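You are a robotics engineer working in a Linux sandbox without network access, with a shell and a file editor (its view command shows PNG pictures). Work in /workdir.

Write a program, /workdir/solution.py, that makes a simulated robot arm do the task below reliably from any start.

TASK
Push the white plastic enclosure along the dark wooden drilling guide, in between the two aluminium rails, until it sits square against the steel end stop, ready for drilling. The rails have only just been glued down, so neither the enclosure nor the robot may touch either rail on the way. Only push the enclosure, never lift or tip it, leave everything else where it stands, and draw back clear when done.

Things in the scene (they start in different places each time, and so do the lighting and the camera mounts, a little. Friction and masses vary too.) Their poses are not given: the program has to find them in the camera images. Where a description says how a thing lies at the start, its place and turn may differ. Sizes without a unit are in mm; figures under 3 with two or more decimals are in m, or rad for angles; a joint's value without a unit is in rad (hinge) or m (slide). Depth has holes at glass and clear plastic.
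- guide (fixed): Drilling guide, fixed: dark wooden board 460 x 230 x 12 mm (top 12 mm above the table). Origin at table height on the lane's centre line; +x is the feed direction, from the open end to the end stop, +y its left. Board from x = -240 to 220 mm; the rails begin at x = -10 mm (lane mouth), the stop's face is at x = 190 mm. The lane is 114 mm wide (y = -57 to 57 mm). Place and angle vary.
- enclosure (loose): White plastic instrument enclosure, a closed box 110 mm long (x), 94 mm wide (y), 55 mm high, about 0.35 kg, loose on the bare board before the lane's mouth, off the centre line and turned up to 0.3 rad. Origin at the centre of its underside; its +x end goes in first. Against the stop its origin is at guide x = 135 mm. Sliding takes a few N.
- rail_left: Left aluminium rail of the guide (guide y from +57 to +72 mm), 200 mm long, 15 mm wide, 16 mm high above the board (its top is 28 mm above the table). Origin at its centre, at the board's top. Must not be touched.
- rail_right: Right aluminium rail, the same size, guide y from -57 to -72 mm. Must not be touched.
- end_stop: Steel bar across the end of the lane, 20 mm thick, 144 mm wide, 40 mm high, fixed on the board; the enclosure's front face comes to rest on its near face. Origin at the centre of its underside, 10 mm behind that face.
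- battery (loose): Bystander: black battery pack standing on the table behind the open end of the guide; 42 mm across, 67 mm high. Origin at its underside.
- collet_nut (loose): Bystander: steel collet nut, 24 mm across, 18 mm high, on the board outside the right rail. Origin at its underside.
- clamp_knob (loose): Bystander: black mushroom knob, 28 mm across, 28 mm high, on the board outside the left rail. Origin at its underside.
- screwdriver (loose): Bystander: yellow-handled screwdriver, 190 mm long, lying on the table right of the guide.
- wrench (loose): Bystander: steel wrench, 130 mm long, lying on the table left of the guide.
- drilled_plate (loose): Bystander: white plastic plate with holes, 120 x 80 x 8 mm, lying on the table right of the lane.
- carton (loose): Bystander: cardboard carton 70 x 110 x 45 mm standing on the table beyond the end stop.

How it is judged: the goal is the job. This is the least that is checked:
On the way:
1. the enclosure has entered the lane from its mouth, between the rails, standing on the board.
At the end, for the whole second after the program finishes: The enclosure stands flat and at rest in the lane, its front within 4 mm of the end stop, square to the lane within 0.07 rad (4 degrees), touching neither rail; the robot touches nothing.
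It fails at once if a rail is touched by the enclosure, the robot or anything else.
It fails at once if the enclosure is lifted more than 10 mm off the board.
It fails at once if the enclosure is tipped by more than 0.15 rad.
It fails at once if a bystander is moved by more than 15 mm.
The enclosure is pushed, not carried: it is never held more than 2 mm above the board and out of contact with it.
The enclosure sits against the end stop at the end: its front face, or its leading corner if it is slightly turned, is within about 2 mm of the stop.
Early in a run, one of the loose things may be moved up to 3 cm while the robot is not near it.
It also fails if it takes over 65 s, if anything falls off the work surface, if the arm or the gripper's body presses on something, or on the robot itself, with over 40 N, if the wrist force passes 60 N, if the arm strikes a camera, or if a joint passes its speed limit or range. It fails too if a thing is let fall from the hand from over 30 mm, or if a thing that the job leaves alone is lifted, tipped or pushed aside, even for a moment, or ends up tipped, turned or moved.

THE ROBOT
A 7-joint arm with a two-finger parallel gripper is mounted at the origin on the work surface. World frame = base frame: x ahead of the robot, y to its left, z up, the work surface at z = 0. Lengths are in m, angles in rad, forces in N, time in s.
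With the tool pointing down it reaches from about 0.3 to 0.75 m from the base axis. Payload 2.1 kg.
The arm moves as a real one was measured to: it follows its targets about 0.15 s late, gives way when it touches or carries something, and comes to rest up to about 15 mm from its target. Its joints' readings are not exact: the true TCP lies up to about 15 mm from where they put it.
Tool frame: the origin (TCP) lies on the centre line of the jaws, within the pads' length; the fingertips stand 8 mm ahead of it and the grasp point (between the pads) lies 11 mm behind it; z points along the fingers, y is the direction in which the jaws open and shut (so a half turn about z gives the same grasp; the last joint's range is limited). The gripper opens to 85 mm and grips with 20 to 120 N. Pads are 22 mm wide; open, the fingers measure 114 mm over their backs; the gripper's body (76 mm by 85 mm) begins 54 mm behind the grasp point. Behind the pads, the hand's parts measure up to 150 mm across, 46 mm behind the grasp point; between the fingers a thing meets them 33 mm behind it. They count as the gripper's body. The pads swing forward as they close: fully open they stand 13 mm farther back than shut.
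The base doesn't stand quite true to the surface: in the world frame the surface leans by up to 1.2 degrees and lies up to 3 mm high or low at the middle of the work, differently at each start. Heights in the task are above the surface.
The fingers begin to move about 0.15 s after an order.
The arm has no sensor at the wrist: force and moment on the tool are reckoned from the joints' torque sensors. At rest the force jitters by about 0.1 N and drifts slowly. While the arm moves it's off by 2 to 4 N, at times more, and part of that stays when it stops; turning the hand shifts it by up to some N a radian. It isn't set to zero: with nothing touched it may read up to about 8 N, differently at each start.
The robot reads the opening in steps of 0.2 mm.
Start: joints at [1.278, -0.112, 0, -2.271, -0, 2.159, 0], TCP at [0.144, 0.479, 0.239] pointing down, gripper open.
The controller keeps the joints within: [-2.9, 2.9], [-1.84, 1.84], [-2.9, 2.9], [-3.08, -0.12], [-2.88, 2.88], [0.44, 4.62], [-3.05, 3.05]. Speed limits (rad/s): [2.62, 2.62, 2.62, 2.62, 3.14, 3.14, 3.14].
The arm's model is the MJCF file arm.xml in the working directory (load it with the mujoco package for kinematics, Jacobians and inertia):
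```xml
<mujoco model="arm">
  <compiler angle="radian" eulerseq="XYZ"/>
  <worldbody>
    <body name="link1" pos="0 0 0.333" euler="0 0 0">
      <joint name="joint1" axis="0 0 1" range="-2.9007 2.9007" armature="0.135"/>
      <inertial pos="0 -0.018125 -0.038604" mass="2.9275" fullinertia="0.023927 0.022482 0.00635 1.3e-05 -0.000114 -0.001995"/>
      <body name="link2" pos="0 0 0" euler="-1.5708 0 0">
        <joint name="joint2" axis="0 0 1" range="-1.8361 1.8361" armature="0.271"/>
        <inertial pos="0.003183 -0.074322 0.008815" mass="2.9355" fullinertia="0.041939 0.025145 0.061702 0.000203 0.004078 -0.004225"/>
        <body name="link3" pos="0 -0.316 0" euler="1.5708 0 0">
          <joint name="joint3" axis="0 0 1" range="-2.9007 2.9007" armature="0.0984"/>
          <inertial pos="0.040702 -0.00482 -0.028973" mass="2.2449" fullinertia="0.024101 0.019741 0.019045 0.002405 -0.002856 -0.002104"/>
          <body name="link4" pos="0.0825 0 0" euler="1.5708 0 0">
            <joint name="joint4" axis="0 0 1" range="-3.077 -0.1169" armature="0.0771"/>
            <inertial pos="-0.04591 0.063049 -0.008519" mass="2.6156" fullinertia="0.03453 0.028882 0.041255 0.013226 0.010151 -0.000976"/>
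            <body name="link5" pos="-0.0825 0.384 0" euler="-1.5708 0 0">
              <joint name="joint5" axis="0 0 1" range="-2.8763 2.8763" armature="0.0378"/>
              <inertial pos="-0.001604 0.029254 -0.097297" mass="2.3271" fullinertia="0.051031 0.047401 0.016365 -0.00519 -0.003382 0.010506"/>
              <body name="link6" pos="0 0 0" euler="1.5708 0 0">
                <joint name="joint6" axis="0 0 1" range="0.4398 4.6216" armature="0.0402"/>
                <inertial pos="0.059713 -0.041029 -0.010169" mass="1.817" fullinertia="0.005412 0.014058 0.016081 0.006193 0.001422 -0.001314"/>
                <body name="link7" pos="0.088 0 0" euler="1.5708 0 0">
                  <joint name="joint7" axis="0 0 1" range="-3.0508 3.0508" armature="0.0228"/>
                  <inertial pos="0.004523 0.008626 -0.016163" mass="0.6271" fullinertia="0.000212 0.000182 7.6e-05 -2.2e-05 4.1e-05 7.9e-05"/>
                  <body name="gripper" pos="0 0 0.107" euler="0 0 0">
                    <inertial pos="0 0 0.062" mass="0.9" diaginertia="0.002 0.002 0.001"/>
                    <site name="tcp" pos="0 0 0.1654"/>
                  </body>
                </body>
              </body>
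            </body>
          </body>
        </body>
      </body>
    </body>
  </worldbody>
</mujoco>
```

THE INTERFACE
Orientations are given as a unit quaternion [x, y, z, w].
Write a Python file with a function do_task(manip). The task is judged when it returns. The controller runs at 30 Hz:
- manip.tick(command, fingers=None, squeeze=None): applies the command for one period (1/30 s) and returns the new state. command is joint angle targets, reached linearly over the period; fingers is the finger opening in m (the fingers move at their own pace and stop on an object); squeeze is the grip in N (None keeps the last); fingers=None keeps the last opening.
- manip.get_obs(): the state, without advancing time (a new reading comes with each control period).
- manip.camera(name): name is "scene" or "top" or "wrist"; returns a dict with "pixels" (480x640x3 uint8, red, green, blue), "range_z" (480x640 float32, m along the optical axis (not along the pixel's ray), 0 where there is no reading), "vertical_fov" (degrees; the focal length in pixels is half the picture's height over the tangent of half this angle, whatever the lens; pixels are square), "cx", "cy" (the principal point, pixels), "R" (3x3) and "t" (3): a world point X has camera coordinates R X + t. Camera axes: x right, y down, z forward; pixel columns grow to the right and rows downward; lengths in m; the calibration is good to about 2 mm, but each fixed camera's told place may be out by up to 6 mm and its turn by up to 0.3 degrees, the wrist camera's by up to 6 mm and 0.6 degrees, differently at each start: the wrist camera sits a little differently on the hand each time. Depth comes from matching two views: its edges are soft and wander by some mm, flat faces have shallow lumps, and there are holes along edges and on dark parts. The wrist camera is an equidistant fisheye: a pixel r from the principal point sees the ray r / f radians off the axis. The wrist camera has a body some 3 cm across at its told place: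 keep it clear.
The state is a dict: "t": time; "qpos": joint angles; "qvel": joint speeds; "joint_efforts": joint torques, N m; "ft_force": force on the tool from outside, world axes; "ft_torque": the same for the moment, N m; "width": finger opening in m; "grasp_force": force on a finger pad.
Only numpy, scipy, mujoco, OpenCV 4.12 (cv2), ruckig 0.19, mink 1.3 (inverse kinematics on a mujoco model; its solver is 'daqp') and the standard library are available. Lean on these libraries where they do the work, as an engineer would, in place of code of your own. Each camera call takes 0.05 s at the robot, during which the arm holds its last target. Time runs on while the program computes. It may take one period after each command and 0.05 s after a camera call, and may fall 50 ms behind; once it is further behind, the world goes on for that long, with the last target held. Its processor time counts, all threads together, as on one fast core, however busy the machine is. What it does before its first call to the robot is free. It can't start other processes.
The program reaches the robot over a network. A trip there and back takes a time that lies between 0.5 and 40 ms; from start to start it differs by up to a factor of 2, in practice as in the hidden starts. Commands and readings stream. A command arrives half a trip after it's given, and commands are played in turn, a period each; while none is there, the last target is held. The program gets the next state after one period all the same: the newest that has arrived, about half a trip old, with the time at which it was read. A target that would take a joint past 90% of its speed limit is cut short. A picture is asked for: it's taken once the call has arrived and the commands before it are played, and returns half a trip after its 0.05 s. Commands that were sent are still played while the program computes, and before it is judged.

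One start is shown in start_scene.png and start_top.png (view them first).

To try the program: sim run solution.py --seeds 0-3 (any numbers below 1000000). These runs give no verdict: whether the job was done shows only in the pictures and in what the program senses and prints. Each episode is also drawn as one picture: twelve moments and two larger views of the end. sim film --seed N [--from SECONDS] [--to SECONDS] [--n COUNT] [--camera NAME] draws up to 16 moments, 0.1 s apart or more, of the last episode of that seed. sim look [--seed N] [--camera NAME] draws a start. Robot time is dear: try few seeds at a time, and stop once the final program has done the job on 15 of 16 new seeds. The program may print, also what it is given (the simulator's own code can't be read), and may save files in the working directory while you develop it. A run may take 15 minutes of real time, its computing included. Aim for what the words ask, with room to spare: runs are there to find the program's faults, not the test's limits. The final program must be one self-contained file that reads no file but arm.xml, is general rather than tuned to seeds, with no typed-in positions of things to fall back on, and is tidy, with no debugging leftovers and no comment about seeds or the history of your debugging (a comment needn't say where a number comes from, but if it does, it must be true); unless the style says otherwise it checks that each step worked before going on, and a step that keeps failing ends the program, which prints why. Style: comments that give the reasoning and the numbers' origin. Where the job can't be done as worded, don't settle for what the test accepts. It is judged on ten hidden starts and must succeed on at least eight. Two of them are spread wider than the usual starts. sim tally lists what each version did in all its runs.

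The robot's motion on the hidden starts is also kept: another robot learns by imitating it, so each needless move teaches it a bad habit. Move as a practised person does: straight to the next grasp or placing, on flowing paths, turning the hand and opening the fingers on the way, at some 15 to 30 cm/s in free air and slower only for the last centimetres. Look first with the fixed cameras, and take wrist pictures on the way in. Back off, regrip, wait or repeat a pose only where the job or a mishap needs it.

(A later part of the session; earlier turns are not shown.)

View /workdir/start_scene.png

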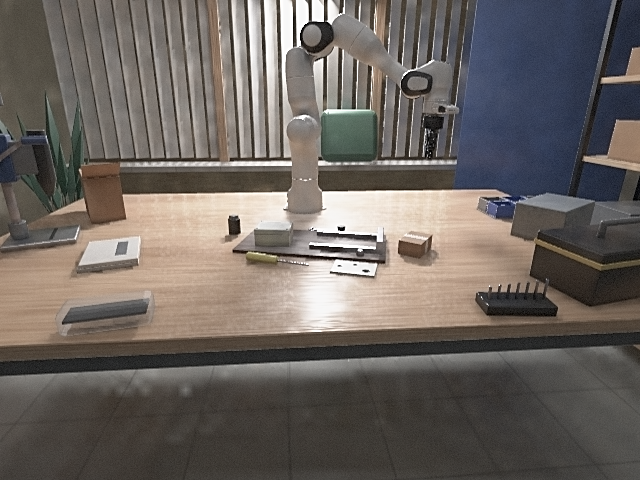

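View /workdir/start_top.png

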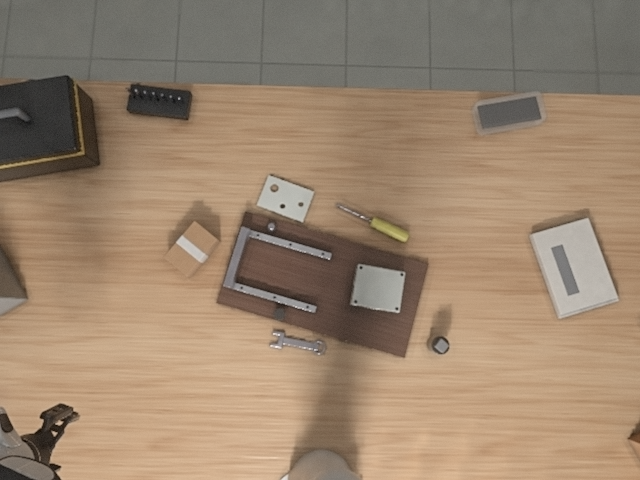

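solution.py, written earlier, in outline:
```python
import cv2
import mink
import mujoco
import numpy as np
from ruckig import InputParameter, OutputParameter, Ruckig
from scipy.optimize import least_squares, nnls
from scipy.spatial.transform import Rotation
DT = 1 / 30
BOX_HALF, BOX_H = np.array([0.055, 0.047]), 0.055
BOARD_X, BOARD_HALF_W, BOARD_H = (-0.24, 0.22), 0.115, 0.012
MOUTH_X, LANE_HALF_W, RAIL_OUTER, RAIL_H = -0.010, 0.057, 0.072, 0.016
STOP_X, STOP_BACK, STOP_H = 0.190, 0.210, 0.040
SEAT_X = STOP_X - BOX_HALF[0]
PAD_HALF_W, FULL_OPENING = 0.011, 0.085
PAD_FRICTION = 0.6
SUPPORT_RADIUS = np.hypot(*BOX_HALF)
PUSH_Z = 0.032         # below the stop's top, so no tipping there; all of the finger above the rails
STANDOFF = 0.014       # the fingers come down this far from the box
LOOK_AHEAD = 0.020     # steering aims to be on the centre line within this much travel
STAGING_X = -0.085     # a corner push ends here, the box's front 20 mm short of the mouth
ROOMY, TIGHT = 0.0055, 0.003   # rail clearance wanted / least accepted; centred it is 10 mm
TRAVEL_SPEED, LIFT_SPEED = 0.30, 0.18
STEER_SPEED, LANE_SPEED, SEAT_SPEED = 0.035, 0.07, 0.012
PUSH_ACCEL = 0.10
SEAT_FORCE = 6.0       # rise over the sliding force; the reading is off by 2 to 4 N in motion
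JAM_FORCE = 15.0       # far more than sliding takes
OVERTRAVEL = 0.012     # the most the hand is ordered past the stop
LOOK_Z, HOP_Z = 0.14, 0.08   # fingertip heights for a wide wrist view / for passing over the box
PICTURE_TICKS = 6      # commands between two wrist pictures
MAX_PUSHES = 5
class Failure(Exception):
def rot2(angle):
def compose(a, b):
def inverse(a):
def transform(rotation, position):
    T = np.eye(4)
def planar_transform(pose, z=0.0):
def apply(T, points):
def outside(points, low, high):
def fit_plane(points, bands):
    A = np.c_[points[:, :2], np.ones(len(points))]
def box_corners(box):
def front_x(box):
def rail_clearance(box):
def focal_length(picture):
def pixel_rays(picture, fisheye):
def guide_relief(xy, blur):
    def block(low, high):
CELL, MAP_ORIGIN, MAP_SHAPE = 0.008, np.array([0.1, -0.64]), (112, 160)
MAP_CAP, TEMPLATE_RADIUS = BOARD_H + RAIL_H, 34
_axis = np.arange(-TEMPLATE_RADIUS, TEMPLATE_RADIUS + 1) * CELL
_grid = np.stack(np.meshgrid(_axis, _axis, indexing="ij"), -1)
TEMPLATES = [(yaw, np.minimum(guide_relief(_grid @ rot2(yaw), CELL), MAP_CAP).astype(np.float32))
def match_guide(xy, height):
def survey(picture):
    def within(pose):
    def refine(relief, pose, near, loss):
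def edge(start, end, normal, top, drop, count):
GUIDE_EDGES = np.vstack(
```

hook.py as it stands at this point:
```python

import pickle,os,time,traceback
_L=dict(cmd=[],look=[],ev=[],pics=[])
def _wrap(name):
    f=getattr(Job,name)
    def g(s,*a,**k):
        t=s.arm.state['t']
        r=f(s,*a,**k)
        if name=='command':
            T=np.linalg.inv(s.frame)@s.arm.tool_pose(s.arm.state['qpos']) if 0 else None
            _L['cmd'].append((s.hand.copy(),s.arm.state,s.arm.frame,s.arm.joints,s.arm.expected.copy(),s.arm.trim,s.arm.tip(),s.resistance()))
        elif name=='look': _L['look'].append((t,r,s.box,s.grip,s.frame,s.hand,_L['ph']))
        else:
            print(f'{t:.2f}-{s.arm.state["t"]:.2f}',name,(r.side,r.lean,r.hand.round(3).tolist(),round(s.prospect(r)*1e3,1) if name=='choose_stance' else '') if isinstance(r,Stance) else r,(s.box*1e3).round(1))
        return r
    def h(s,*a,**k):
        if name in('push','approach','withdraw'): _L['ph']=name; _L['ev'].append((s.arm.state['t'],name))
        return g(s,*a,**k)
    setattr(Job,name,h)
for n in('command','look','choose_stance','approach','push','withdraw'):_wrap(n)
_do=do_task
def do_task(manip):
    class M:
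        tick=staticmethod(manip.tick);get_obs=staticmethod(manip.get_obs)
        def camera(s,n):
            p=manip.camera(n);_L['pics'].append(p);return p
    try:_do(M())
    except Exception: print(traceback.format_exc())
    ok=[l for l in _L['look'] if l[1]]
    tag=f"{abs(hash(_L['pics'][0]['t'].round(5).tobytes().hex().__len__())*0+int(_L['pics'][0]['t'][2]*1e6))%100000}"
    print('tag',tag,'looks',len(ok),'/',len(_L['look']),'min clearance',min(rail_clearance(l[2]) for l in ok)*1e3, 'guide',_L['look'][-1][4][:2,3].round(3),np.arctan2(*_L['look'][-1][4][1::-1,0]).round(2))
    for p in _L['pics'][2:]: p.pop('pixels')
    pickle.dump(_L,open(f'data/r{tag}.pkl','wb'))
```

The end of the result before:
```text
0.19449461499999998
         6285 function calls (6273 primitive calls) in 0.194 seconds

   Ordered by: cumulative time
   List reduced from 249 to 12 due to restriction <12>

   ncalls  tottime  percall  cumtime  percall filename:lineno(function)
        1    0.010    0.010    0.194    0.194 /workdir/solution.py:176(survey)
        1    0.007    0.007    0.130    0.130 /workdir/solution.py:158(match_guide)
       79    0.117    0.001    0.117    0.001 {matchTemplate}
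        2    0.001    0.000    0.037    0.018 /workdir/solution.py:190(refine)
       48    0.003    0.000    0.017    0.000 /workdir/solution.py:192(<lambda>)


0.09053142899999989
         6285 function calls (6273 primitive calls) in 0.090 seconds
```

```bash
cd /workdir; cat solution.py hook.py > dev.py; sim run dev.py --seeds 0-2
```

```text
seed 0: ran (16.53 s, 0.08 s of it while the program computed)
  peaks (forces smoothed over 0.04 s; joint_speed as a share of its limit): {'wrist_N': 13.04, 'joint_speed': 0.74}
  printed:
    0.19-0.19 choose_stance (1, 0.17, [-0.023, 0.019, -0.85], np.float64(9.7)) [-120.4   28.4  152.1]
    0.19-3.99 approach (1, 0.17, [-0.023, 0.019, -0.85], '') [-118.4   29.   137. ]
    3.99-5.92 push False [-93.    5.8  27.9]
    5.92-6.75 withdraw None [-93.    5.8  27.9]
    6.75-6.75 choose_stance (0, 0.38, [-0.055, 0.0, 0.0], np.float64(8.4)) [-93.    5.8  27.9]
    6.75-8.18 approach (0, 0.38, [-0.055, 0.0, 0.0], '') [-88.1   0.5   0.9]
    8.18-13.70 push True [ 1.355e+02 -1.000e-01 -6.000e-01]
    13.70-15.17 withdraw None [ 1.355e+02 -1.000e-01 -6.000e-01]
    gap to the stop -0.7 mm, turn 0.005 rad, rail clearance 9.3 mm
    done: the enclosure sits against the stop
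    tag 94034 looks 39 / 41 min clearance 6.7811555848935265 guide [ 0.53 -0.01] 1.18
seed 1: ran (13.93 s, 0.16 s of it while the program computed)
  peaks (forces smoothed over 0.04 s; joint_speed as a share of its limit): {'wrist_N': 10.78, 'joint_speed': 0.43}
  printed:
    0.23-0.23 choose_stance (0, 0.38, [-0.055, 0.0, 0.0], np.float64(9.7)) [-130.3   -6.5  -53.1]
    0.23-4.06 approach (0, 0.38, [-0.055, 0.0, 0.0], '') [-129.1   -5.6  -50.9]
    4.06-11.06 push True [136.7   0.3   1.7]
    11.06-12.53 withdraw None [136.7   0.3   1.7]
    gap to the stop -0.6 mm, turn -0.005 rad, rail clearance 9.6 mm
    done: the enclosure sits against the stop
    tag 19191 looks 31 / 33 min clearance 8.18398738800545 guide [ 0.554 -0.07 ] 1.92
seed 2: ran (13.64 s, 0.12 s of it while the program computed)
  peaks (forces smoothed over 0.04 s; joint_speed as a share of its limit): {'wrist_N': 12.73, 'joint_speed': 0.31}
  printed:
    0.17-0.17 choose_stance (0, 0.38, [-0.055, 0.0, 0.0], np.float64(9.9)) [-124.    16.5 -256.8]
    0.17-3.88 approach (0, 0.38, [-0.055, 0.0, 0.0], '') [-123.2   16.  -264.6]
    3.88-10.75 push True [136.2  -0.5  -2.1]
    10.75-12.22 withdraw None [136.2  -0.5  -2.1]
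    gap to the stop -0.3 mm, turn -0.001 rad, rail clearance 9.5 mm
    done: the enclosure sits against the stop
    tag 13839 looks 31 / 34 min clearance 6.01519098151259 guide [0.582 0.051] 1.23
seed 0 drawn, picture: /workdir/pics/film_9_0.png
seed 1 drawn, picture: /workdir/pics/film_9_1.png
seed 2 drawn, picture: /workdir/pics/film_9_2.png
3 run
```

```bash
cd /workdir; cat > an.py <<'E'
import pickle,sys,numpy as np,cv2
from solution import *
np.set_printoptions(precision=1,suppress=True,linewidth=200)
class M:
    def get_obs(s):return dict(qpos=np.zeros(7))
A=Arm(M());ims=[]
def plot(t,ys,lo,hi,lab,ev):
    im=np.full((170,900,3),255,np.uint8);X=lambda t:(np.array(t)*900/18).astype(int);Y=lambda y:((hi-np.array(y))/(hi-lo)*170).astype(int)
    cv2.line(im,(0,int(Y(0))),(900,int(Y(0))),(180,)*3)
    for e in ev: cv2.line(im,(int(X(e[0])),0),(int(X(e[0])),170),(180,)*3)
    for y,c in zip(ys,[(0,0,255),(0,160,0),(255,0,0),(0,0,0)]): cv2.polylines(im,[np.c_[X(t),Y(y)].astype(np.int32)],False,c)
    cv2.putText(im,f'{lab} {lo}..{hi}',(3,12),0,.45,(0,0,0));im[-1]=0;return im
for tag in [a for a in sys.argv[1:] if a!='-v']:
    L=pickle.load(open(f'data/r{tag}.pkl','rb'))
    if '-v' in sys.argv:
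      for t,r,b,g,F,h,ph in L['look']:
        print(f'{t:.2f}',ph[:4],int(r),'box',b*1e3,'grip',None if g is None else g*1e3,'cl %.1f'%(rail_clearance(b)*1e3),'G',F[:3,3]*1e3,'tgt',h*1e3)
    t=np.array([c[1]['t'] for c in L['cmd']]);H=np.array([c[0] for c in L['cmd']]);P=[];Wd=[]
    for c in L['cmd']:
        o=[]
        for q in(c[1]['qpos'],c[4]):
            T=np.linalg.inv(c[2])@A.tool_pose(q);o.append(np.r_[apply(T,c[6]),np.arctan2(-T[0,1],T[1,1])/5])
        P.append(o[0]-o[1]);Wd.append(A.tool_pose(c[1]['qpos'])[:3,3])
    P=np.array(P)*1e3;Wd=np.array(Wd);sp=np.linalg.norm(np.diff(Wd,axis=0),axis=1)/np.maximum(np.diff(t),1e-3)*1e3
    F=np.array([c[1]['ft_force']@c[2][:3,:3] for c in L['cmd']])
    ims.append(np.vstack([plot(t,P.T,-12,12,'err xyz yaw/5',L['ev']),plot(t[1:],[sp,H[1:,4]*1e3],0,400,'speed,z',L['ev']),plot(t,(F-F[0]).T,-20,10,'F',L['ev'])]))
if len(ims)%2: ims.append(ims[0]*0)
cv2.imwrite('a.png',np.vstack([np.hstack(ims[i:i+2]) for i in range(0,len(ims),2)]))
E
python an.py -v 94034 13839 19191 | head -78
```

View /workdir/a.png

View /workdir/pics/film_9_0.png

```text
2.56 appr 0 box [-120.4   28.4  152.1] grip None cl 58.5 G [525.9   2.6  16.7] tgt [-19.  202.6 481.2 114.7 140. ]
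2.82 appr 0 box [-120.4   28.4  152.1] grip None cl 58.5 G [525.9   2.6  16.7] tgt [-55.4 162.6 134.6 127.7 140. ]
3.08 appr 1 box [-118.8   30.4  137.1] grip [  76.2  120.8 -113.9] cl 56.4 G [531.9  -8.   26.4] tgt [ -91.8  122.5 -212.1  140.8  140. ]
3.34 appr 1 box [-118.4   29.6  144.1] grip [  36.6   82.1 -468.6] cl 56.2 G [530.8  -9.1  25.9] tgt [-125.8   85.4 -542.4  153.6  135.7]
3.60 appr 1 box [-118.4   29.   140.5] grip [  -6.8   48.8 -767.5] cl 56.3 G [529.8 -10.   25.4] tgt [-148.1   60.8 -703.9  163.1   96.4]
3.87 appr 1 box [-118.4   29.   137. ] grip [ -24.4   37.5 -890.9] cl 56.2 G [529.4 -10.1  24.8] tgt [-154.6   53.7 -709.5  170.    49.3]
4.12 push 1 box [-118.3   28.3  132.6] grip [ -32.8   29.4 -878.6] cl 56.2 G [528.9 -10.1  23.9] tgt [-151.8   51.5 -712.2  170.    25.8]
4.38 push 1 box [-119.3   28.9  135.2] grip [ -24.3   20.2 -853.9] cl 57.1 G [528.9  -9.8  23.8] tgt [-144.7   45.4 -712.9  170.    31.9]
4.65 push 1 box [-118.2   24.7  122.9] grip [ -21.9   15.3 -830.2] cl 56.3 G [528.9  -9.6  23.9] tgt [-138.3   40.7 -734.4  170.    32. ]
4.91 push 1 box [-114.8   23.2   91.2] grip [ -21.2   15.8 -829.8] cl 52.4 G [529.1  -9.4  24.1] tgt [-131.    35.1 -758.7  170.    32. ]
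5.17 push 1 box [-106.2   20.9   77. ] grip [ -21.3   16.  -839.2] cl 43.7 G [529.4  -8.9  24.3] tgt [-123.8   29.4 -781.   170.    32. ]
5.43 push 1 box [-99.7  13.8  48.4] grip [ -21.4   15.8 -835.9] cl 36.6 G [529.2  -9.2  24.4] tgt [-116.5   23.8 -804.5  170.    32. ]
5.69 push 1 box [-93.    5.8  27.9] grip [ -21.4   15.9 -839.1] cl 29.5 G [529.2  -8.8  24.4] tgt [-110.2   18.9 -824.4  170.    32. ]
6.78 appr 1 box [-87.5   0.5  -1.7] grip [ -36.4   27.7 -822.7] cl 24.4 G [529.2  -8.9  24.7] tgt [-126.8   37.5 -831.8  170.8   77.7]
7.05 appr 1 box [-87.4   1.   -0.5] grip [ -39.9   35.4 -821.1] cl 24.2 G [529.2  -9.4  25.1] tgt [-133.9   28.8 -721.   217.2   85.7]
7.31 appr 1 box [-87.8   0.7  -1.6] grip [ -51.6   37.3 -685.6] cl 24.6 G [529.1 -10.5  24.4] tgt [-141.6   19.3 -415.9  275.2   80. ]
7.57 appr 1 box [-88.1   0.9   4.7] grip [ -55.    20.2 -339.6] cl 24.9 G [529.1 -12.1  22.4] tgt [-149.4    9.7 -111.9  333.3   80. ]
7.83 appr 1 box [-88.2   0.9  -0.2] grip [-65.2   0.5 -52.7] cl 24.9 G [528.7 -12.9  20.3] tgt [-156.8    0.9    3.1  378.9   77.8]
8.09 appr 1 box [-88.1   0.5   0.9] grip [-63.7   3.9  17.4] cl 25.0 G [528.6 -13.1  19.7] tgt [-157.2    0.9   -0.2  380.    46.4]
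8.35 push 1 box [-86.8   0.9   3.7] grip [-67.4   7.1  11. ] cl 23.7 G [528.4 -13.1  19.4] tgt [-152.6    0.7    0.5  380.    22.9]
8.62 push 1 box [-86.1   0.8   5.2] grip [-61.9  -0.9   8.2] cl 23.2 G [528.3 -13.1  19.4] tgt [-143.3    0.5    0.9  380.    31.4]
8.88 push 1 box [-86.5   0.2   1.1] grip [-52.8 -10.6  18.3] cl 23.7 G [528.5 -12.2  19.9] tgt [-136.1    0.3    0.6  380.    32. ]
9.13 push 1 box [-83.6   2.5   7. ] grip [-52.3  -2.5  -1. ] cl 20.2 G [528.6 -12.   19.9] tgt [-127.1   -2.2    4.5  380.    32. ]
9.40 push 1 box [-68.9   3.8  11.3] grip [-52.4  -2.4   1.3] cl 7.1 G [528.9 -12.1  20.3] tgt [-117.8   -2.9    4.3  380.    32. ]
9.66 push 1 box [-64.1   2.6  10.4] grip [-52.5  -2.3  -2.1] cl 6.8 G [528.7 -12.1  20.4] tgt [-108.4   -3.     3.5  380.    32. ]
9.92 push 1 box [-52.6   1.6   4.4] grip [-52.6  -2.5   2.4] cl 8.1 G [529.2 -11.5  20.7] tgt [-97.5  -2.8   1.8 380.   32. ]
10.18 push 1 box [-40.5   1.    1.9] grip [-52.4  -2.6   1.1] cl 8.9 G [529.2 -11.3  20.9] tgt [-79.   -2.6   1.5 380.   32. ]
10.44 push 1 box [-19.5   1.2   6. ] grip [-52.2  -2.3  -3.6] cl 8.5 G [529.4 -11.1  21.4] tgt [-60.3  -2.6   1.3 380.   32. ]
10.70 push 1 box [-3.2  0.9  2.8] grip [-52.5  -2.3  -3.1] cl 9.0 G [529.6 -10.5  21.7] tgt [-41.7  -2.5  -0.6 380.   32. ]
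10.97 push 1 box [15.6 -0.  -2.9] grip [-52.3  -2.7   1.9] cl 9.8 G [529.9  -9.8  22. ] tgt [-23.   -2.4  -1.8 380.   32. ]
11.22 push 1 box [35.2  0.3 -3.2] grip [-52.4  -2.7   2.8] cl 9.5 G [529.9  -9.7  22.2] tgt [ -4.3  -2.5  -0.6 380.   32. ]
11.48 push 1 box [53.2  0.2 -0.1] grip [-52.4  -2.4   0.1] cl 9.8 G [530.2  -9.2  22.5] tgt [ 14.3  -2.6   0.9 380.   32. ]
11.75 push 1 box [72.2  0.1  1.7] grip [-52.4  -2.5  -0.1] cl 9.8 G [530.2  -8.7  22.7] tgt [ 33.   -2.5   0.8 380.   32. ]
12.01 push 1 box [91.1  0.1  3. ] grip [-52.3  -2.3  -1.9] cl 9.7 G [530.2  -8.7  22.9] tgt [ 49.8  -2.5   0.5 380.   32. ]
12.27 push 1 box [107.2   0.1   1.1] grip [-52.5  -2.5  -0.5] cl 9.8 G [530.1  -8.7  23.1] tgt [ 63.   -2.5  -0.3 380.   32. ]
12.53 push 1 box [117.   -0.1   2.4] grip [-52.5  -2.2  -2.7] cl 9.7 G [530.6  -7.5  23.2] tgt [ 72.5  -2.5  -0.5 380.   32. ]
12.79 push 1 box [126.2   0.    2.6] grip [-52.5  -2.3  -3.8] cl 9.8 G [530.6  -7.5  23.2] tgt [ 78.3  -2.4  -0.8 380.   32. ]
13.05 push 1 box [131.1  -0.   -1.4] grip [-52.5  -2.4  -2.2] cl 9.9 G [530.8  -7.6  23.3] tgt [ 81.5  -2.4  -1.2 380.   32. ]
13.32 push 1 box [134.3  -0.1  -4.2] grip [-52.5  -2.6   0.6] cl 9.7 G [530.8  -7.5  23.3] tgt [ 84.7  -2.4  -1.4 380.   32. ]
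13.57 push 1 box [135.5  -0.1  -0.6] grip [-52.4  -2.5  -0.3] cl 9.9 G [530.5  -7.4  23.3] tgt [ 87.9  -2.4  -1.3 380.   32. ]
15.17 with 1 box [135.4  -0.4   5.3] grip [-75.9   5.2  -1.7] cl 9.3 G [530.1 -10.   23.9] tgt [ 61.1  -2.4  -1.2 380.  139.5]
2.31 appr 0 box [-124.    16.5 -256.8] grip None cl 49.7 G [577.9  60.2  15.6] tgt [-60.6 185.6 725.7 261.1 140. ]
2.57 appr 0 box [-124.    16.5 -256.8] grip None cl 49.7 G [577.9  60.2  15.6] tgt [-101.7  136.2  379.1  294.6  140. ]
2.83 appr 0 box [-124.    16.5 -256.8] grip None cl 49.7 G [577.9  60.2  15.6] tgt [-142.8   86.8   33.1  328.1  140. ]
3.09 appr 1 box [-123.7   17.1 -274.4] grip [-33.8  51.9 217.7] cl 48.9 G [583.3  45.6  18.2] tgt [-181.4   43.4 -210.3  361.6  140. ]
3.35 appr 1 box [-123.5   15.9 -264.9] grip [-57.6   9.   13.9] cl 49.2 G [582.6  45.2  16.6] tgt [-190.4   35.2 -270.9  378.2  125. ]
3.62 appr 1 box [-123.8   16.3 -267.9] grip [-60.5   3.1 -34.4] cl 49.3 G [582.1  45.3  16. ] tgt [-190.1   34.  -264.9  380.    78.4]
3.88 appr 1 box [-123.2   16.  -264.6] grip [-70.1   5.7 -16.9] cl 48.9 G [581.5  46.2  15.5] tgt [-190.3   34.6 -267.9  380.    37.5]
4.13 push 1 box [-123.    16.3 -263. ] grip [-66.6  -0.6 -11.3] cl 48.6 G [581.2  46.8  15.1] tgt [-183.6   32.6 -266.3  380.    23.9]
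4.39 push 1 box [-122.8   15.8 -263. ] grip [-56.8  -5.1   2.5] cl 48.5 G [581.3  47.   15.2] tgt [-176.3   30.4 -264.6  380.    32. ]
4.66 push 1 box [-123.    16.  -265.5] grip [-52.3  -8.5  23.5] cl 48.6 G [581.6  47.5  15.5] tgt [-170.6   20.9 -189.1  380.    32. ]
4.92 push 1 box [-118.7   16.1 -206.1] grip [-52.3  -7.8  33.5] cl 45.7 G [581.9  47.2  15.6] tgt [-163.7   12.6 -126.5  380.    32. ]
5.17 push 1 box [-109.6   11.7 -117.5] grip [-51.8  -8.1   9.3] cl 39.8 G [582.2  47.6  15.4] tgt [-155.7    5.9  -74.9  380.    32. ]
5.44 push 1 box [-101.5    8.7  -70.1] grip [-52.   -8.8   2.9] cl 33.7 G [581.9  47.1  15.4] tgt [-147.     1.   -42.1  380.    32. ]
5.70 push 1 box [-90.8   6.9 -40.4] grip [-52.3  -9.    5.3] cl 24.5 G [582.   47.9  15.5] tgt [-137.9   -2.5  -23.4  380.    32. ]
5.96 push 1 box [-84.5   4.9 -17.2] grip [-52.1  -8.9   1.7] cl 19.6 G [582.   48.2  15.7] tgt [-128.7   -4.9  -12.1  380.    32. ]
6.22 push 1 box [-72.7   2.9 -13.4] grip [-52.1  -9.    6.2] cl 10.6 G [581.9  48.1  15.8] tgt [-119.4   -6.4   -6.1  380.    32. ]
6.48 push 1 box [-64.6   2.2  -4.3] grip [-52.1  -8.8   2.8] cl 8.0 G [582.1  48.2  15.9] tgt [-110.1   -7.4   -1.8  380.    32. ]
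6.74 push 1 box [-54.7   1.8  -0.5] grip [-52.2  -8.8   2. ] cl 8.2 G [581.9  48.4  16. ] tgt [-100.7   -8.     0.4  380.    32. ]
7.01 push 1 box [-44.6   2.1   1.1] grip [-52.1  -8.9   3.7] cl 7.8 G [581.9  48.6  16.2] tgt [-84.3  -8.5   1.8 380.   32. ]
7.27 push 1 box [-24.9   3.4   4.8] grip [-52.1  -8.9   7.6] cl 6.3 G [581.8  48.9  16.6] tgt [-65.7  -8.7   2.8 380.   32. ]
7.53 push 1 box [-7.2  3.2 14.3] grip [-52.   -8.9   1.6] cl 6.0 G [581.7  49.3  16.8] tgt [-47.   -8.8   4.8 380.   32. ]
7.79 push 1 box [9.6 0.6 4.2] grip [-52.   -8.8   4.6] cl 9.2 G [581.6  50.   17. ] tgt [-28.3  -8.9   3.8 380.   32. ]
8.05 push 1 box [29.7  0.1 -0.5] grip [-51.9  -9.1   7.4] cl 9.8 G [581.5  50.7  17.3] tgt [ -9.7  -8.8   4.  380.   32. ]
8.31 push 1 box [47.  -0.4 -0.9] grip [-52.   -9.    7.4] cl 9.6 G [581.3  50.8  17.5] tgt [  9.   -8.9   5.3 380.   32. ]
8.57 push 1 box [66.8 -0.3  1. ] grip [-52.1  -8.9   4.6] cl 9.6 G [581.3  51.6  17.7] tgt [ 27.7  -9.    6.3 380.   32. ]
8.83 push 1 box [85.  -0.4 -0.5] grip [-52.   -8.9   5.2] cl 9.5 G [581.1  51.6  17.8] tgt [ 45.4  -9.    5.8 380.   32. ]
9.09 push 1 box [102.9  -0.5  -4.2] grip [-52.   -9.    6.5] cl 9.2 G [581.   51.7  17.9] tgt [ 59.7  -9.    5.6 380.   32. ]
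9.35 push 1 box [114.9  -0.7   2. ] grip [-52.1  -8.8   0.4] cl 9.2 G [581.   52.5  18.1] tgt [ 70.4  -9.    5.8 380.   32. ]
9.62 push 1 box [124.2  -0.8  -2.4] grip [-51.9  -9.1   5.9] cl 9.1 G [580.8  52.6  18. ] tgt [ 77.3  -8.9   4.8 380.   32. ]
9.88 push 1 box [131.2  -0.7  -1.1] grip [-52.   -8.8   3.5] cl 9.3 G [580.7  52.6  18.1] tgt [ 81.   -9.    4.8 380.   32. ]
10.13 push 1 box [133.2  -0.7  -3.2] grip [-52.   -8.8   3.5] cl 9.1 G [580.8  52.6  18.2] tgt [ 84.1  -8.9   4.7 380.   32. ]
10.40 push 1 box [135.9  -0.4  -2.9] grip [-51.9  -9.1   4.6] cl 9.5 G [580.7  52.6  18.2] tgt [ 87.3  -8.9   4.5 380.   32. ]
10.66 push 1 box [136.2  -0.5  -2.1] grip [-51.8  -9.    6.1] cl 9.4 G [580.5  52.7  18.2] tgt [ 90.5  -8.9   4.5 380.   32. ]
12.22 with 1 box [135.3  -0.4  -1.2] grip [-75.4  -0.8   9.8] cl 9.5 G [582.4  51.   18.7] tgt [ 63.3  -9.1   4.5 380.  139.5]
2.73 appr 0 box [-130.3   -6.5  -53.1] grip None cl 65.8 G [543.9 -50.2  11.3] tgt [-12.7  47.7 568.5 280.4 140. ]
2.99 appr 0 box [-130.3   -6.5  -53.1] grip None cl 65.8 G [543.9 -50.2  11.3] tgt [-88.7  31.7 348.7 311.  140. ]
3.26 appr 1 box [-128.8   -5.2  -59.5] grip [ 36.1  37.2 341.3] cl 63.9 G [554.7 -72.4  16.6] tgt [-160.3   15.7  128.9  341.5  140. ]
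```

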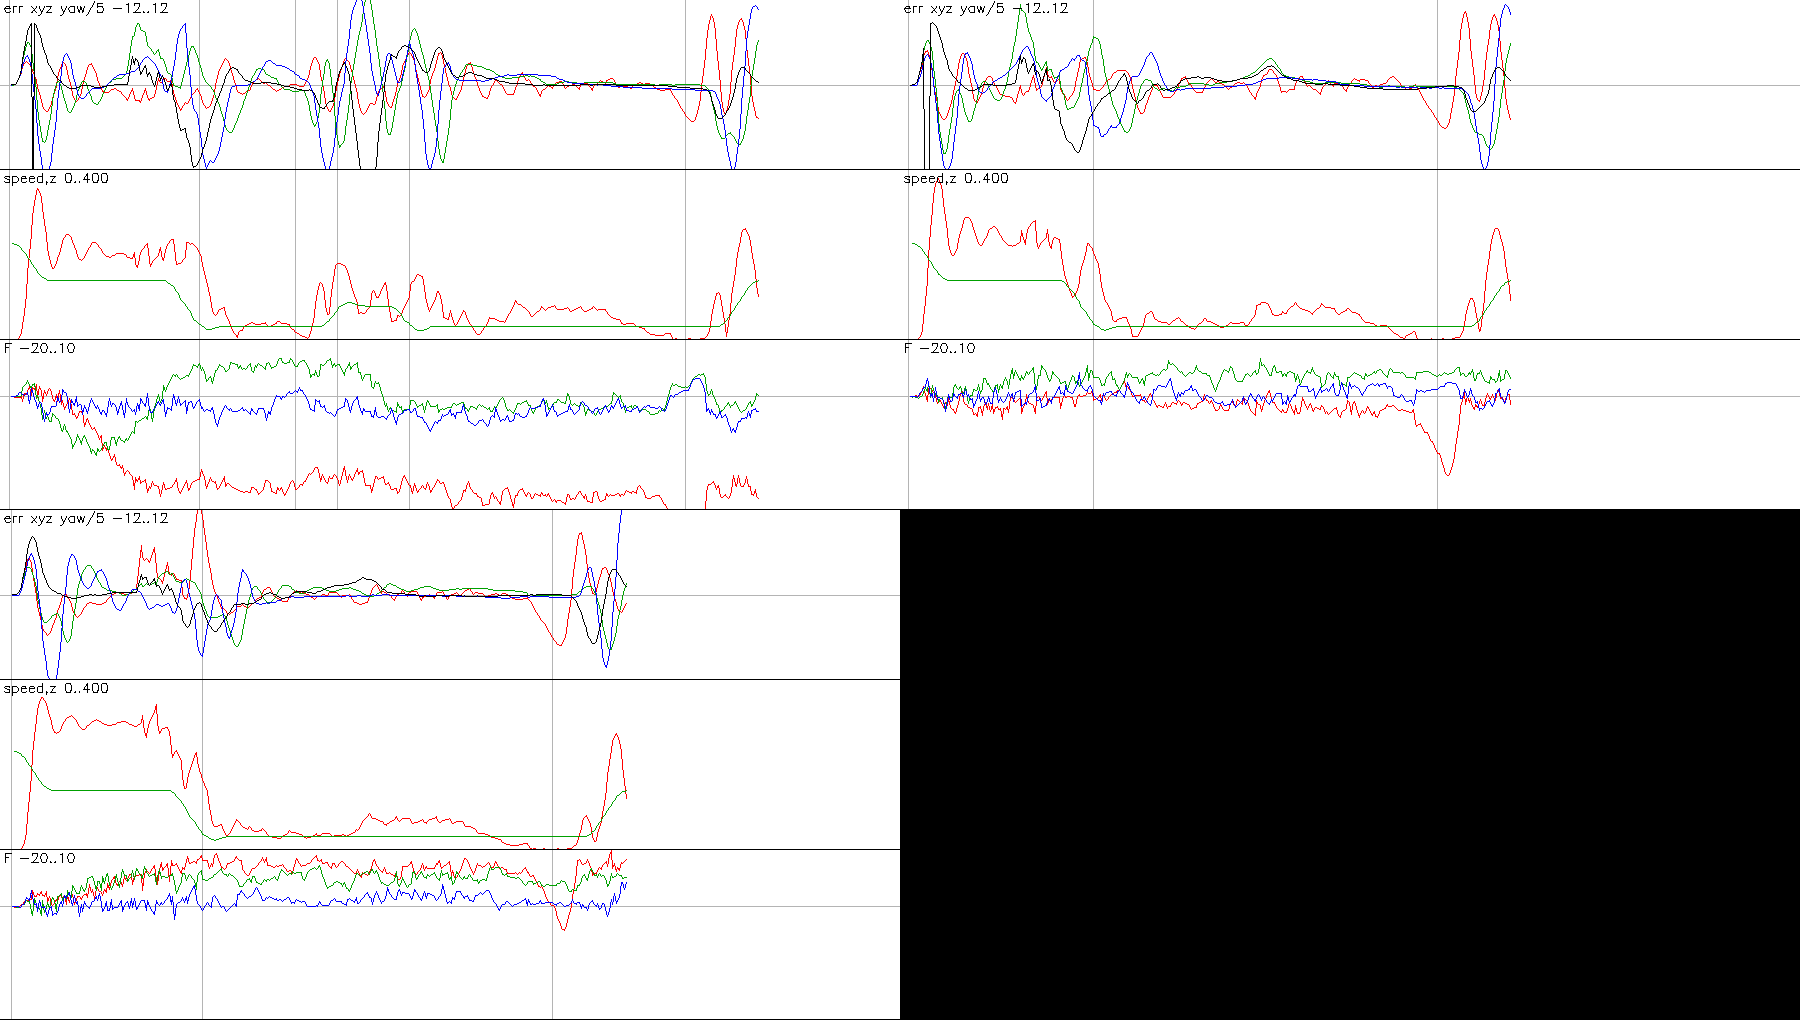

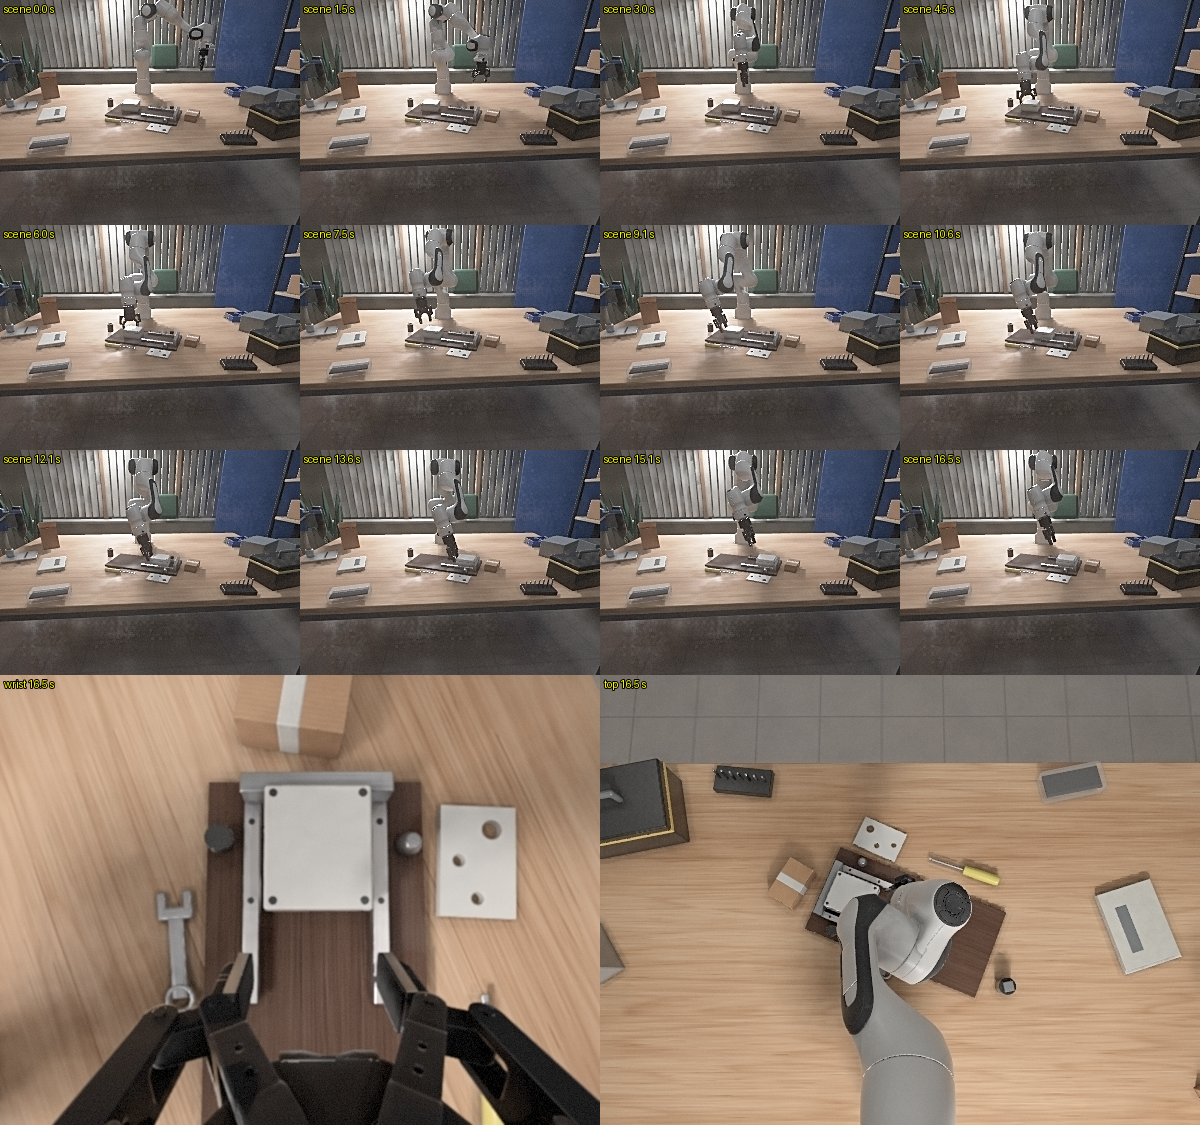

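```bash
cd /workdir; cat > idn.py <<'E'
import pickle,numpy as np,mujoco
from scipy.optimize import least_squares
np.set_printoptions(precision=3,suppress=True,linewidth=200)
M=mujoco.MjModel.from_xml_path('arm.xml');M.opt.gravity[:]=0;D=mujoco.MjData(M)
def load(tag):
    if tag[0]=='e':
        L=pickle.load(open(f'data/{tag}.pkl','rb'))['log'];S=[l[2] for l in L];U=np.array([l[1] for l in L])
    else:
        C=pickle.load(open(f'data/r{tag}.pkl','rb'))['cmd'];S=[c[1] for c in C][1:];U=np.array([c[3]+p[5]+.5*(p[4]-p[1]['qpos']) for p,c in zip(C,C[1:])])
    return np.array([s['t'] for s in S]),U,np.array([s['qpos'] for s in S]),np.array([s['qvel'] for s in S]),np.array([s['joint_efforts'] for s in S])
def terms(q,v):
    D.qpos[:]=q;D.qvel[:]=v;mujoco.mj_forward(M,D);Mm=np.zeros((7,7));mujoco.mj_fullM(M,Mm,D.qM) if hasattr(D,'qM') else mujoco.mj_fullM(M,D,Mm)
    J=np.zeros((6,7));mujoco.mj_jacSite(M,D,J[:3],J[3:],0);Jf=np.zeros((6,7));mujoco.mj_jacBody(M,D,Jf[:3],Jf[3:],M.nbody-1);return Mm,D.qfrc_bias.copy(),J,Jf
if __name__=='__main__':
  for tag in('e_28','e_6','94034','13839','19191'):
    t,U,Q,V,T=load(tag);n=int(len(t)*.85);A=np.gradient(V,t+np.arange(len(t))*1e-9,axis=0);TT=[terms(q,v) for q,v in zip(Q,V)];out=[]
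    print(tag,np.unique(np.diff(t).round(2),return_counts=True))
    tk=np.c_[t-1/30+1e-4,t].ravel();tk=np.maximum.accumulate(tk);Uk=np.stack([np.r_[U[:1],U[:-1]],U],1).reshape(-1,7)
    for fl in(2,3):
     for d in np.arange(0,.13,.015):
      X=[];Y=[]
      Ud=np.array([np.interp(t-d,tk,Uk[:,j]) for j in range(7)]).T
      for i in range(2,n):
        if t[i+1]-t[i-1]>.075: continue
        Mm,c=TT[i][:2];J=TT[i][fl];e=Ud[i]-Q[i];v=V[i];Jp,Jr=J[:3].T@J[:3],J[3:].T@J[3:]
        x=np.c_[np.diag(e),Jp@e,Jr@e,-np.diag(v),-Jp@v,-Jr@v,-np.diag(np.sign(v))];m=abs(v)>.015
        X.append(x[m]);Y.append((Mm@A[i]+c)[m])
      X=np.vstack(X);Y=np.concatenate(Y)
      K0=np.array([40,30,50,25,35,25,10,750,15]);
      p=np.linalg.lstsq(X[:,9:],Y-X[:,:9]@K0,rcond=None)[0];pf=np.linalg.lstsq(X,Y,rcond=None)[0]
      out.append((np.std(X@np.r_[K0,p]-Y),fl,d,p,np.std(X@pf-Y),pf))
    o=min(out,key=lambda o:o[0]);print(*o[:4]);o=min(out,key=lambda o:o[4]);print('  free',o[1:3],*o[4:])
E
OPENBLAS_NUM_THREADS=1 python idn.py
```

```text
Traceback (most recent call last):
  File "/workdir/idn.py", line 16, in <module>
    t,U,Q,V,T=load(tag);n=int(len(t)*.85);A=np.gradient(V,t+np.arange(len(t))*1e-9,axis=0);TT=[terms(q,v) for q,v in zip(Q,V)];out=[]
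                                                                                               ~~~~~^^^^^
  File "/workdir/idn.py", line 12, in terms
    D.qpos[:]=q;D.qvel[:]=v;mujoco.mj_forward(M,D);Mm=np.zeros((7,7));mujoco.mj_fullM(M,Mm,D.qM) if hasattr(D,'qM') else mujoco.mj_fullM(M,D,Mm)
                                                                      ~~~~~~~~~~~~~~~^^^^^^^^^^^
TypeError: mj_fullM(): incompatible function arguments. The following argument types are supported:
    1. (m: mujoco._structs.MjModel, d: mujoco._structs.MjData, dst: typing.Annotated[numpy.typing.NDArray[numpy.float64], "[m, n]", "flags.writeable", "flags.c_contiguous"]) -> None

Invoked with: <mujoco._structs.MjModel object at 0x7f5235317bf0>, array([[0., 0., 0., 0., 0., 0., 0.],
       [0., 0., 0., 0., 0., 0., 0.],
       [0., 0., 0., 0., 0., 0., 0.],
       [0., 0., 0., 0., 0., 0., 0.],
       [0., 0., 0., 0., 0., 0., 0.],
       [0., 0., 0., 0., 0., 0., 0.],
       [0., 0., 0., 0., 0., 0., 0.]]), array([ 1.376,  2.216, -0.013,  1.399, -0.014,  1.251,  1.213, -0.018, -0.955, -0.017,  0.071,  0.017,  0.006, -0.006,  0.01 ,  0.106,  0.003,  0.187, -0.002, -0.129, -0.002,  0.024,  0.   ,  0.001,
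       -0.001, -0.003, -0.001, -0.003])
```

```bash
cd /workdir; sed -i "s/mujoco.mj_fullM(M,Mm,D.qM) if hasattr(D,'qM') else //" idn.py; OPENBLAS_NUM_THREADS=1 python idn.py
```

```text
e_28 (array([0.03, 0.09, 0.1 , 0.15]), array([388,   7,   3,   6]))
0.44996917323756247 3 0.09 [ 5.213  7.644 70.46   5.73   2.278  2.761  0.997 18.805  1.79   1.418  0.379 -0.375  0.879  1.056  0.684  0.504]
  free (3, np.float64(0.0)) 0.23388680612038512 [ -5.943  20.476  88.093  -1.104  15.543  24.371  -1.856 253.231   4.476   1.597   4.848  30.687   2.055   2.371   3.799  -0.087  16.604   0.789   0.47    0.494   0.614   0.222   0.438   0.576
   0.021]
e_6 (array([0.03, 0.1 , 0.16]), array([388,  10,   6]))
0.7346912045420494 3 0.075 [ 5.97   4.14  55.987  6.996  0.669  2.113  0.512 28.97   2.523  1.329  2.228  0.047  0.409  0.988  0.717  0.265]
  free (3, np.float64(0.0)) 0.31282136375985337 [ -6.12   10.723  93.29   -0.983  39.698  14.279  15.825 281.509   8.824   1.16    2.159  25.831   2.478   3.652   1.723   2.076  19.811   2.382   0.763   0.998   0.425  -0.351   0.947   0.467
   0.521]
94034 (array([0.03, 0.09, 0.1 ]), array([334,  27,  13]))
0.6112987281242147 3 0.09 [ 4.111  7.32  12.249  4.818  3.116  1.917  1.027 24.11   1.881  1.334  0.851  0.446  1.043  0.878  0.731  0.456]
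  free (3, np.float64(0.0)) 0.36889216975691724 [ 11.762  18.213  41.595   4.946   5.001   4.536  -1.271 264.203   4.382   3.123   5.076  -1.308   2.169   0.51    0.524  -0.318  24.603   0.931   0.664   0.421   0.492   0.339   0.175   0.168
   0.073]
13839 (array([0.03, 0.09, 0.1 ]), array([266,  23,  10]))
0.5507553377109569 3 0.09 [ 4.348  8.135 12.137  3.17   3.443  1.416  0.431 22.719  1.974  1.34   0.23   0.471  1.656  0.656  0.889  0.575]
  free (3, np.float64(0.045)) 0.34036533284998455 [ 45.825  11.307  76.577  12.815  -7.836   6.163  -0.475 374.015  14.02    7.799   4.763   5.597   2.364  -1.336   0.629  -0.266  20.979   2.191   1.163   0.019   0.888   0.901  -0.042   0.398
   0.325]
19191 (array([0.03, 0.09, 0.1 ]), array([273,   8,  24]))
0.5773563521644376 3 0.075 [ 6.333  1.4   65.114  7.46   1.123  2.386  1.018 29.281  2.073  1.36   2.89  -1.15   0.341  1.104  0.639  0.528]
  free (3, np.float64(0.045)) 0.3846666397722671 [ 54.925  -2.319  71.976  11.69   -2.965  11.625 -10.7   452.642  12.584   8.869  -1.468   6.365   4.589   2.63    1.494  -1.257  32.808   1.377   1.341   1.293   0.758  -0.013   0.149   0.361
   0.142]
```

```bash
cd /workdir; cat > armsim.py <<'E'
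import numpy as np,mujoco
class Sim:
    h=1/300
    def __init__(s,p,q,fs=1):
        s.M=M=mujoco.MjModel.from_xml_path('arm.xml');M.opt.gravity[:]=0;M.opt.timestep=s.h;s.D=mujoco.MjData(M);s.D.qpos[:]=q
        s.Kq=p[:7];M.dof_damping[:]=p[7:14];M.dof_frictionloss[:]=p[14:21]*fs;s.Kx=np.repeat(p[21:23],3);s.Dx=np.repeat(p[23:25],3)
        M.dof_solref[:]=[.007,1];M.dof_solimp[:,:2]=.99;s.J=np.zeros((6,7));mujoco.mj_forward(M,s.D);s.F=np.zeros(3)
    def step(s,u):
        M,D,J=s.M,s.D,s.J;mujoco.mj_jacBody(M,D,J[:3],J[3:],8);e=u-D.qpos
        D.qfrc_applied[:]=s.Kq*e+J.T@(s.Kx*(J@e)-s.Dx*(J@D.qvel))+J[:3].T@s.F;mujoco.mj_step(M,D)
E
cat > idn2.py <<'E'
from idn import *
from armsim import Sim
from multiprocessing import Pool
tags=('e_28','e_6','94034','13839','19191');DS=[]
for tag in tags:
    t,U,Q,V,T=load(tag);n=int(len(t)*.74);t,U,Q=t[:n],U[:n],Q[:n]
    DS.append((t,U,Q,np.array([terms(q,q*0)[2][:3] for q in Q])))
def one(x,k):
    t,U,Q,J=DS[k];p=np.exp(x[:25]);s=Sim(p,Q[0],np.exp(x[25+k]));ts=np.arange(t[0],t[-1]+.01,s.h)
    tk=np.maximum.accumulate(np.c_[t-1/30+1e-4,t].ravel());Uk=np.stack([np.r_[U[:1],U[:-1]],U],1).reshape(-1,7)
    Ud=np.array([np.interp(ts-x[30+k]*.1,tk,Uk[:,j]) for j in range(7)]).T;R=[]
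    for u in Ud: R.append(s.D.qpos.copy());s.step(u)
    R=np.array(R);e=np.array([np.interp(t,ts,R[:,j]) for j in range(7)]).T-Q
    return np.c_[e*.25,np.einsum('nij,nj->ni',J,e)].ravel()*1e3
x0=np.r_[np.log([40,30,50,25,35,25,10,4,6,5,5,3,2,1,1,.8,.8,1,.8,.6,.4,750,15,37,2]),np.zeros(5),np.full(5,.4)]
def res(x): return np.r_[np.concatenate([one(x,k) for k in range(5)]),(x-x0)*5]
if __name__=='__main__':
    P=Pool(4)
    def jac(x):
        r=P.map(res,[x]+[x+.02*e for e in np.eye(len(x))]);return (np.array(r[1:])-r[0]).T/.02
    print(np.std(res(x0)));r=least_squares(res,x0,jac,max_nfev=12);x=r.x
    print(np.std(r.fun),np.exp(x[:30]),x[30:]*.1);np.save('p.npy',np.exp(x[:25]))
    for k in range(5):print(one(x,k).reshape(-1,10).std(0))
E
time OPENBLAS_NUM_THREADS=1 python idn2.py
```

```text
3.7579037886963054
1.3924723591024415 [ 36.555  17.232  92.807  18.062  59.612  25.653  16.389   5.729   4.615   5.454   4.508   6.208   2.797   2.031   1.003   0.783   1.064   0.876   1.427   0.667   0.62  662.78   17.865  28.733
   2.58    1.086   1.137   1.066   1.027   1.157] [0.069 0.071 0.072 0.071 0.071]
[0.266 0.668 0.213 0.434 0.28  0.608 0.37  0.544 0.947 0.612]
[0.16  0.881 0.128 0.945 0.418 0.846 0.367 0.952 0.767 1.339]
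[0.45  1.131 0.22  0.853 0.958 0.901 1.974 1.083 0.92  1.391]
[0.288 0.868 0.27  0.3   0.707 1.505 0.614 0.788 1.148 1.365]
[0.262 0.641 0.31  0.604 0.484 0.643 0.388 0.85  0.766 1.221]

real	0m36.382s
user	2m1.271s
sys	0m0.461s
```

```bash
cd /workdir; cat > ctl.py <<'E'
from idn import *
from armsim import Sim
from multiprocessing import Pool
p=np.load('p.npy');DT=1/30
def run(tag,c,fs,dl):
    C=pickle.load(open(f'data/r{tag}.pkl','rb'));ev=C['ev'];C=C['cmd'];t=np.array([x[1]['t'] for x in C]);R=np.array([x[3] for x in C])
    s=Sim(p,R[0],fs);m=R[0].copy();v=np.zeros(7);trim=np.zeros(7);buf=[m.copy()]*int(dl*300);u0=m.copy();q=m.copy();out=[];gap=np.r_[0,np.diff(t),0,0];w=c['w']
    Kq,Dq,f=np.array(c.get('Kq',p[:7])),np.array(c.get('Dq',p[7:14])),np.array(c.get('f',p[14:21]));tm=0;ms=[];qs=[]
    for i,r in enumerate(R):
        per=2 if gap[i]>.06 or gap[i+1]>.06 else 1;v0=v.copy()
        for _ in range(per): v=v+DT*(w*w*(r-m)-2*w*v)/(1+2*w*DT+(w*DT)**2)-DT*(w*w*DT*v)/(1+2*w*DT+(w*DT)**2);m=m+v*DT
        a=(v-v0)/DT/per;Mm,cc,J,Jf=terms(m,v);K=np.diag(Kq)+Jf.T*np.repeat([700,17],3)@Jf;Dm=np.diag(Dq)+Jf.T*np.repeat([30,2.5],3)@Jf
        e=m-c['lag']*v-q;trim+=c['ki']*DT*e
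        u=m+np.linalg.solve(K,c['a']*Mm@a+c['d']*Dm@v+c['fr']*f*np.tanh(v/c['v0']))+trim+c['kp']*e
        seq=[u0]*int(round(max(gap[i]-DT,0)*300))+[u0+(u-u0)*(k+1)/10 for k in range(10)];u0=u
        for x in seq: buf.append(x);s.step(buf.pop(0))
        q=s.D.qpos.copy();ms.append(m.copy());qs.append(q);out.append(np.r_[J[:3],J[5:]*.07])
    ms=np.array(ms);qs=np.array(qs);best=None
    ex=np.array([np.interp(t-c['lag']+DT,t,ms[:,j]) for j in range(7)]).T
    E=np.einsum('nij,nj->ni',np.array(out),qs-ex);Vv=np.einsum('nij,nj->ni',np.array(out),np.gradient(ex,axis=0));Vv/=np.linalg.norm(Vv,axis=1)[:,None]+1e-6
    E=np.linalg.norm(E-Vv*(E*Vv).sum(1)[:,None],axis=1)*1e3
    k=np.zeros(len(t),bool)
    for tt,n in ev:
        if n=='push':k|=(t>tt-.2)&(t<tt+2.5)
    return np.sqrt((E[k]**2).mean()),E[k].max(),E.max()
def ev(ch):
    c={**dict(w=22,lag=.1,ki=2,kp=0,a=1,d=1,fr=1,v0=.015),**ch}
    r=np.array([run(tag,c,fs,dl) for tag in('94034','13839','19191') for fs,dl in((1.1,.07),(.8,.06),(1.4,.085))]);return ch,r.mean(0),r.max(0)
if __name__=='__main__':
    N=dict(Kq=[40,30,50,25,35,25,10],Dq=[4,6,5,5,3,2,1])
    for o in Pool(4).map(ev,[{},dict(a=0,d=0,fr=0,lag=.19,kp=.5,ki=3.5),dict(a=0,d=0,fr=0,lag=.19),dict(a=0,d=0,lag=.19),dict(a=0),dict(ki=0),dict(ki=1),dict(ki=3),dict(kp=.3),dict(v0=.005),dict(v0=.04),dict(w=14),dict(w=35),N,dict(fr=.8),dict(lag=.12)]):print(*o)
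E
OPENBLAS_NUM_THREADS=1 python ctl.py
```

```text
{} [3.027 7.398 8.318] [ 4.598 11.66  11.833]
{'a': 0, 'd': 0, 'fr': 0, 'lag': 0.19, 'kp': 0.5, 'ki': 3.5} [ 6.112 13.716 16.722] [ 9.051 24.188 24.188]
{'a': 0, 'd': 0, 'fr': 0, 'lag': 0.19} [ 6.79  15.171 15.641] [ 8.615 23.382 23.382]
{'a': 0, 'd': 0, 'lag': 0.19} [ 5.237 13.064 13.064] [ 7.809 20.749 20.749]
{'a': 0} [ 5.055 14.613 15.435] [ 6.746 20.584 20.584]
{'ki': 0} [1.367 2.909 3.922] [2.016 4.012 5.582]
{'ki': 1} [2.866 6.745 6.939] [ 4.864 10.574 10.574]
{'ki': 3} [2.994 7.461 8.595] [ 4.39  11.044 12.389]
{'kp': 0.3} [2.526 5.933 7.425] [ 3.734  8.846 10.428]
{'v0': 0.005} [2.992 7.391 8.338] [ 4.492 11.728 11.869]
{'v0': 0.04} [3.169 7.463 8.26 ] [ 4.659 11.509 11.697]
{'w': 14} [2.936 6.812 7.336] [ 4.505 10.488 10.488]
{'w': 35} [3.312 8.486 9.767] [ 4.976 13.052 13.675]
{'Kq': [40, 30, 50, 25, 35, 25, 10], 'Dq': [4, 6, 5, 5, 3, 2, 1]} [ 3.7    9.082 10.172] [ 5.586 14.293 14.293]
{'fr': 0.8} [3.166 7.501 8.399] [ 4.91  12.266 12.266]
{'lag': 0.12} [1.919 4.645 4.966] [3.323 8.302 8.302]
```

```bash
cd /workdir; sed -i "s/trim+=c\['ki'\]\*DT\*e/trim+=c['ki']*DT*e\/(1+(v@v)\/c['g']**2)/; s/dict(w=22,lag=.1,ki=2,/dict(g=.25,w=22,lag=.125,ki=2,/; s/map(ev,\[.*\]):print/map(ev,[{},dict(g=.12),dict(g=.5),dict(lag=.11),dict(lag=.14),dict(ki=0),dict(ki=1),dict(ki=3),dict(kp=.3),dict(kp=.6),dict(v0=.005),dict(w=14),N,{**N,'ki':0},dict(fr=.8),dict(fr=1.2)]):print/" ctl.py; OPENBLAS_NUM_THREADS=1 python ctl.py
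```

```text
{} [1.58  3.468 4.847] [2.384 5.468 7.379]
{'g': 0.12} [1.292 2.813 5.076] [1.707 3.717 9.071]
{'g': 0.5} [1.888 4.29  5.2  ] [3.274 8.11  8.11 ]
{'lag': 0.11} [1.444 3.324 4.393] [1.904 4.241 7.15 ]
{'lag': 0.14} [2.017 4.364 5.702] [3.374 7.583 7.63 ]
{'ki': 0} [1.361 2.805 3.926] [2.033 3.724 5.817]
{'ki': 1} [1.379 2.958 4.869] [1.716 3.788 8.566]
{'ki': 3} [1.73  3.855 4.967] [2.888 6.811 6.811]
{'kp': 0.3} [1.434 3.298 4.1  ] [1.924 4.76  6.09 ]
{'kp': 0.6} [1.727 3.845 4.549] [2.395 5.946 6.429]
{'v0': 0.005} [1.56  3.388 4.051] [2.529 5.469 5.554]
{'w': 14} [1.579 3.491 4.902] [2.648 5.867 7.555]
{'Kq': [40, 30, 50, 25, 35, 25, 10], 'Dq': [4, 6, 5, 5, 3, 2, 1]} [1.671 3.494 5.246] [2.155 4.565 8.285]
{'Kq': [40, 30, 50, 25, 35, 25, 10], 'Dq': [4, 6, 5, 5, 3, 2, 1], 'ki': 0} [1.689 3.232 4.457] [2.319 4.224 6.125]
{'fr': 0.8} [1.695 3.665 5.601] [2.177 5.147 9.366]
{'fr': 1.2} [1.703 3.757 4.495] [2.743 6.087 6.087]
```

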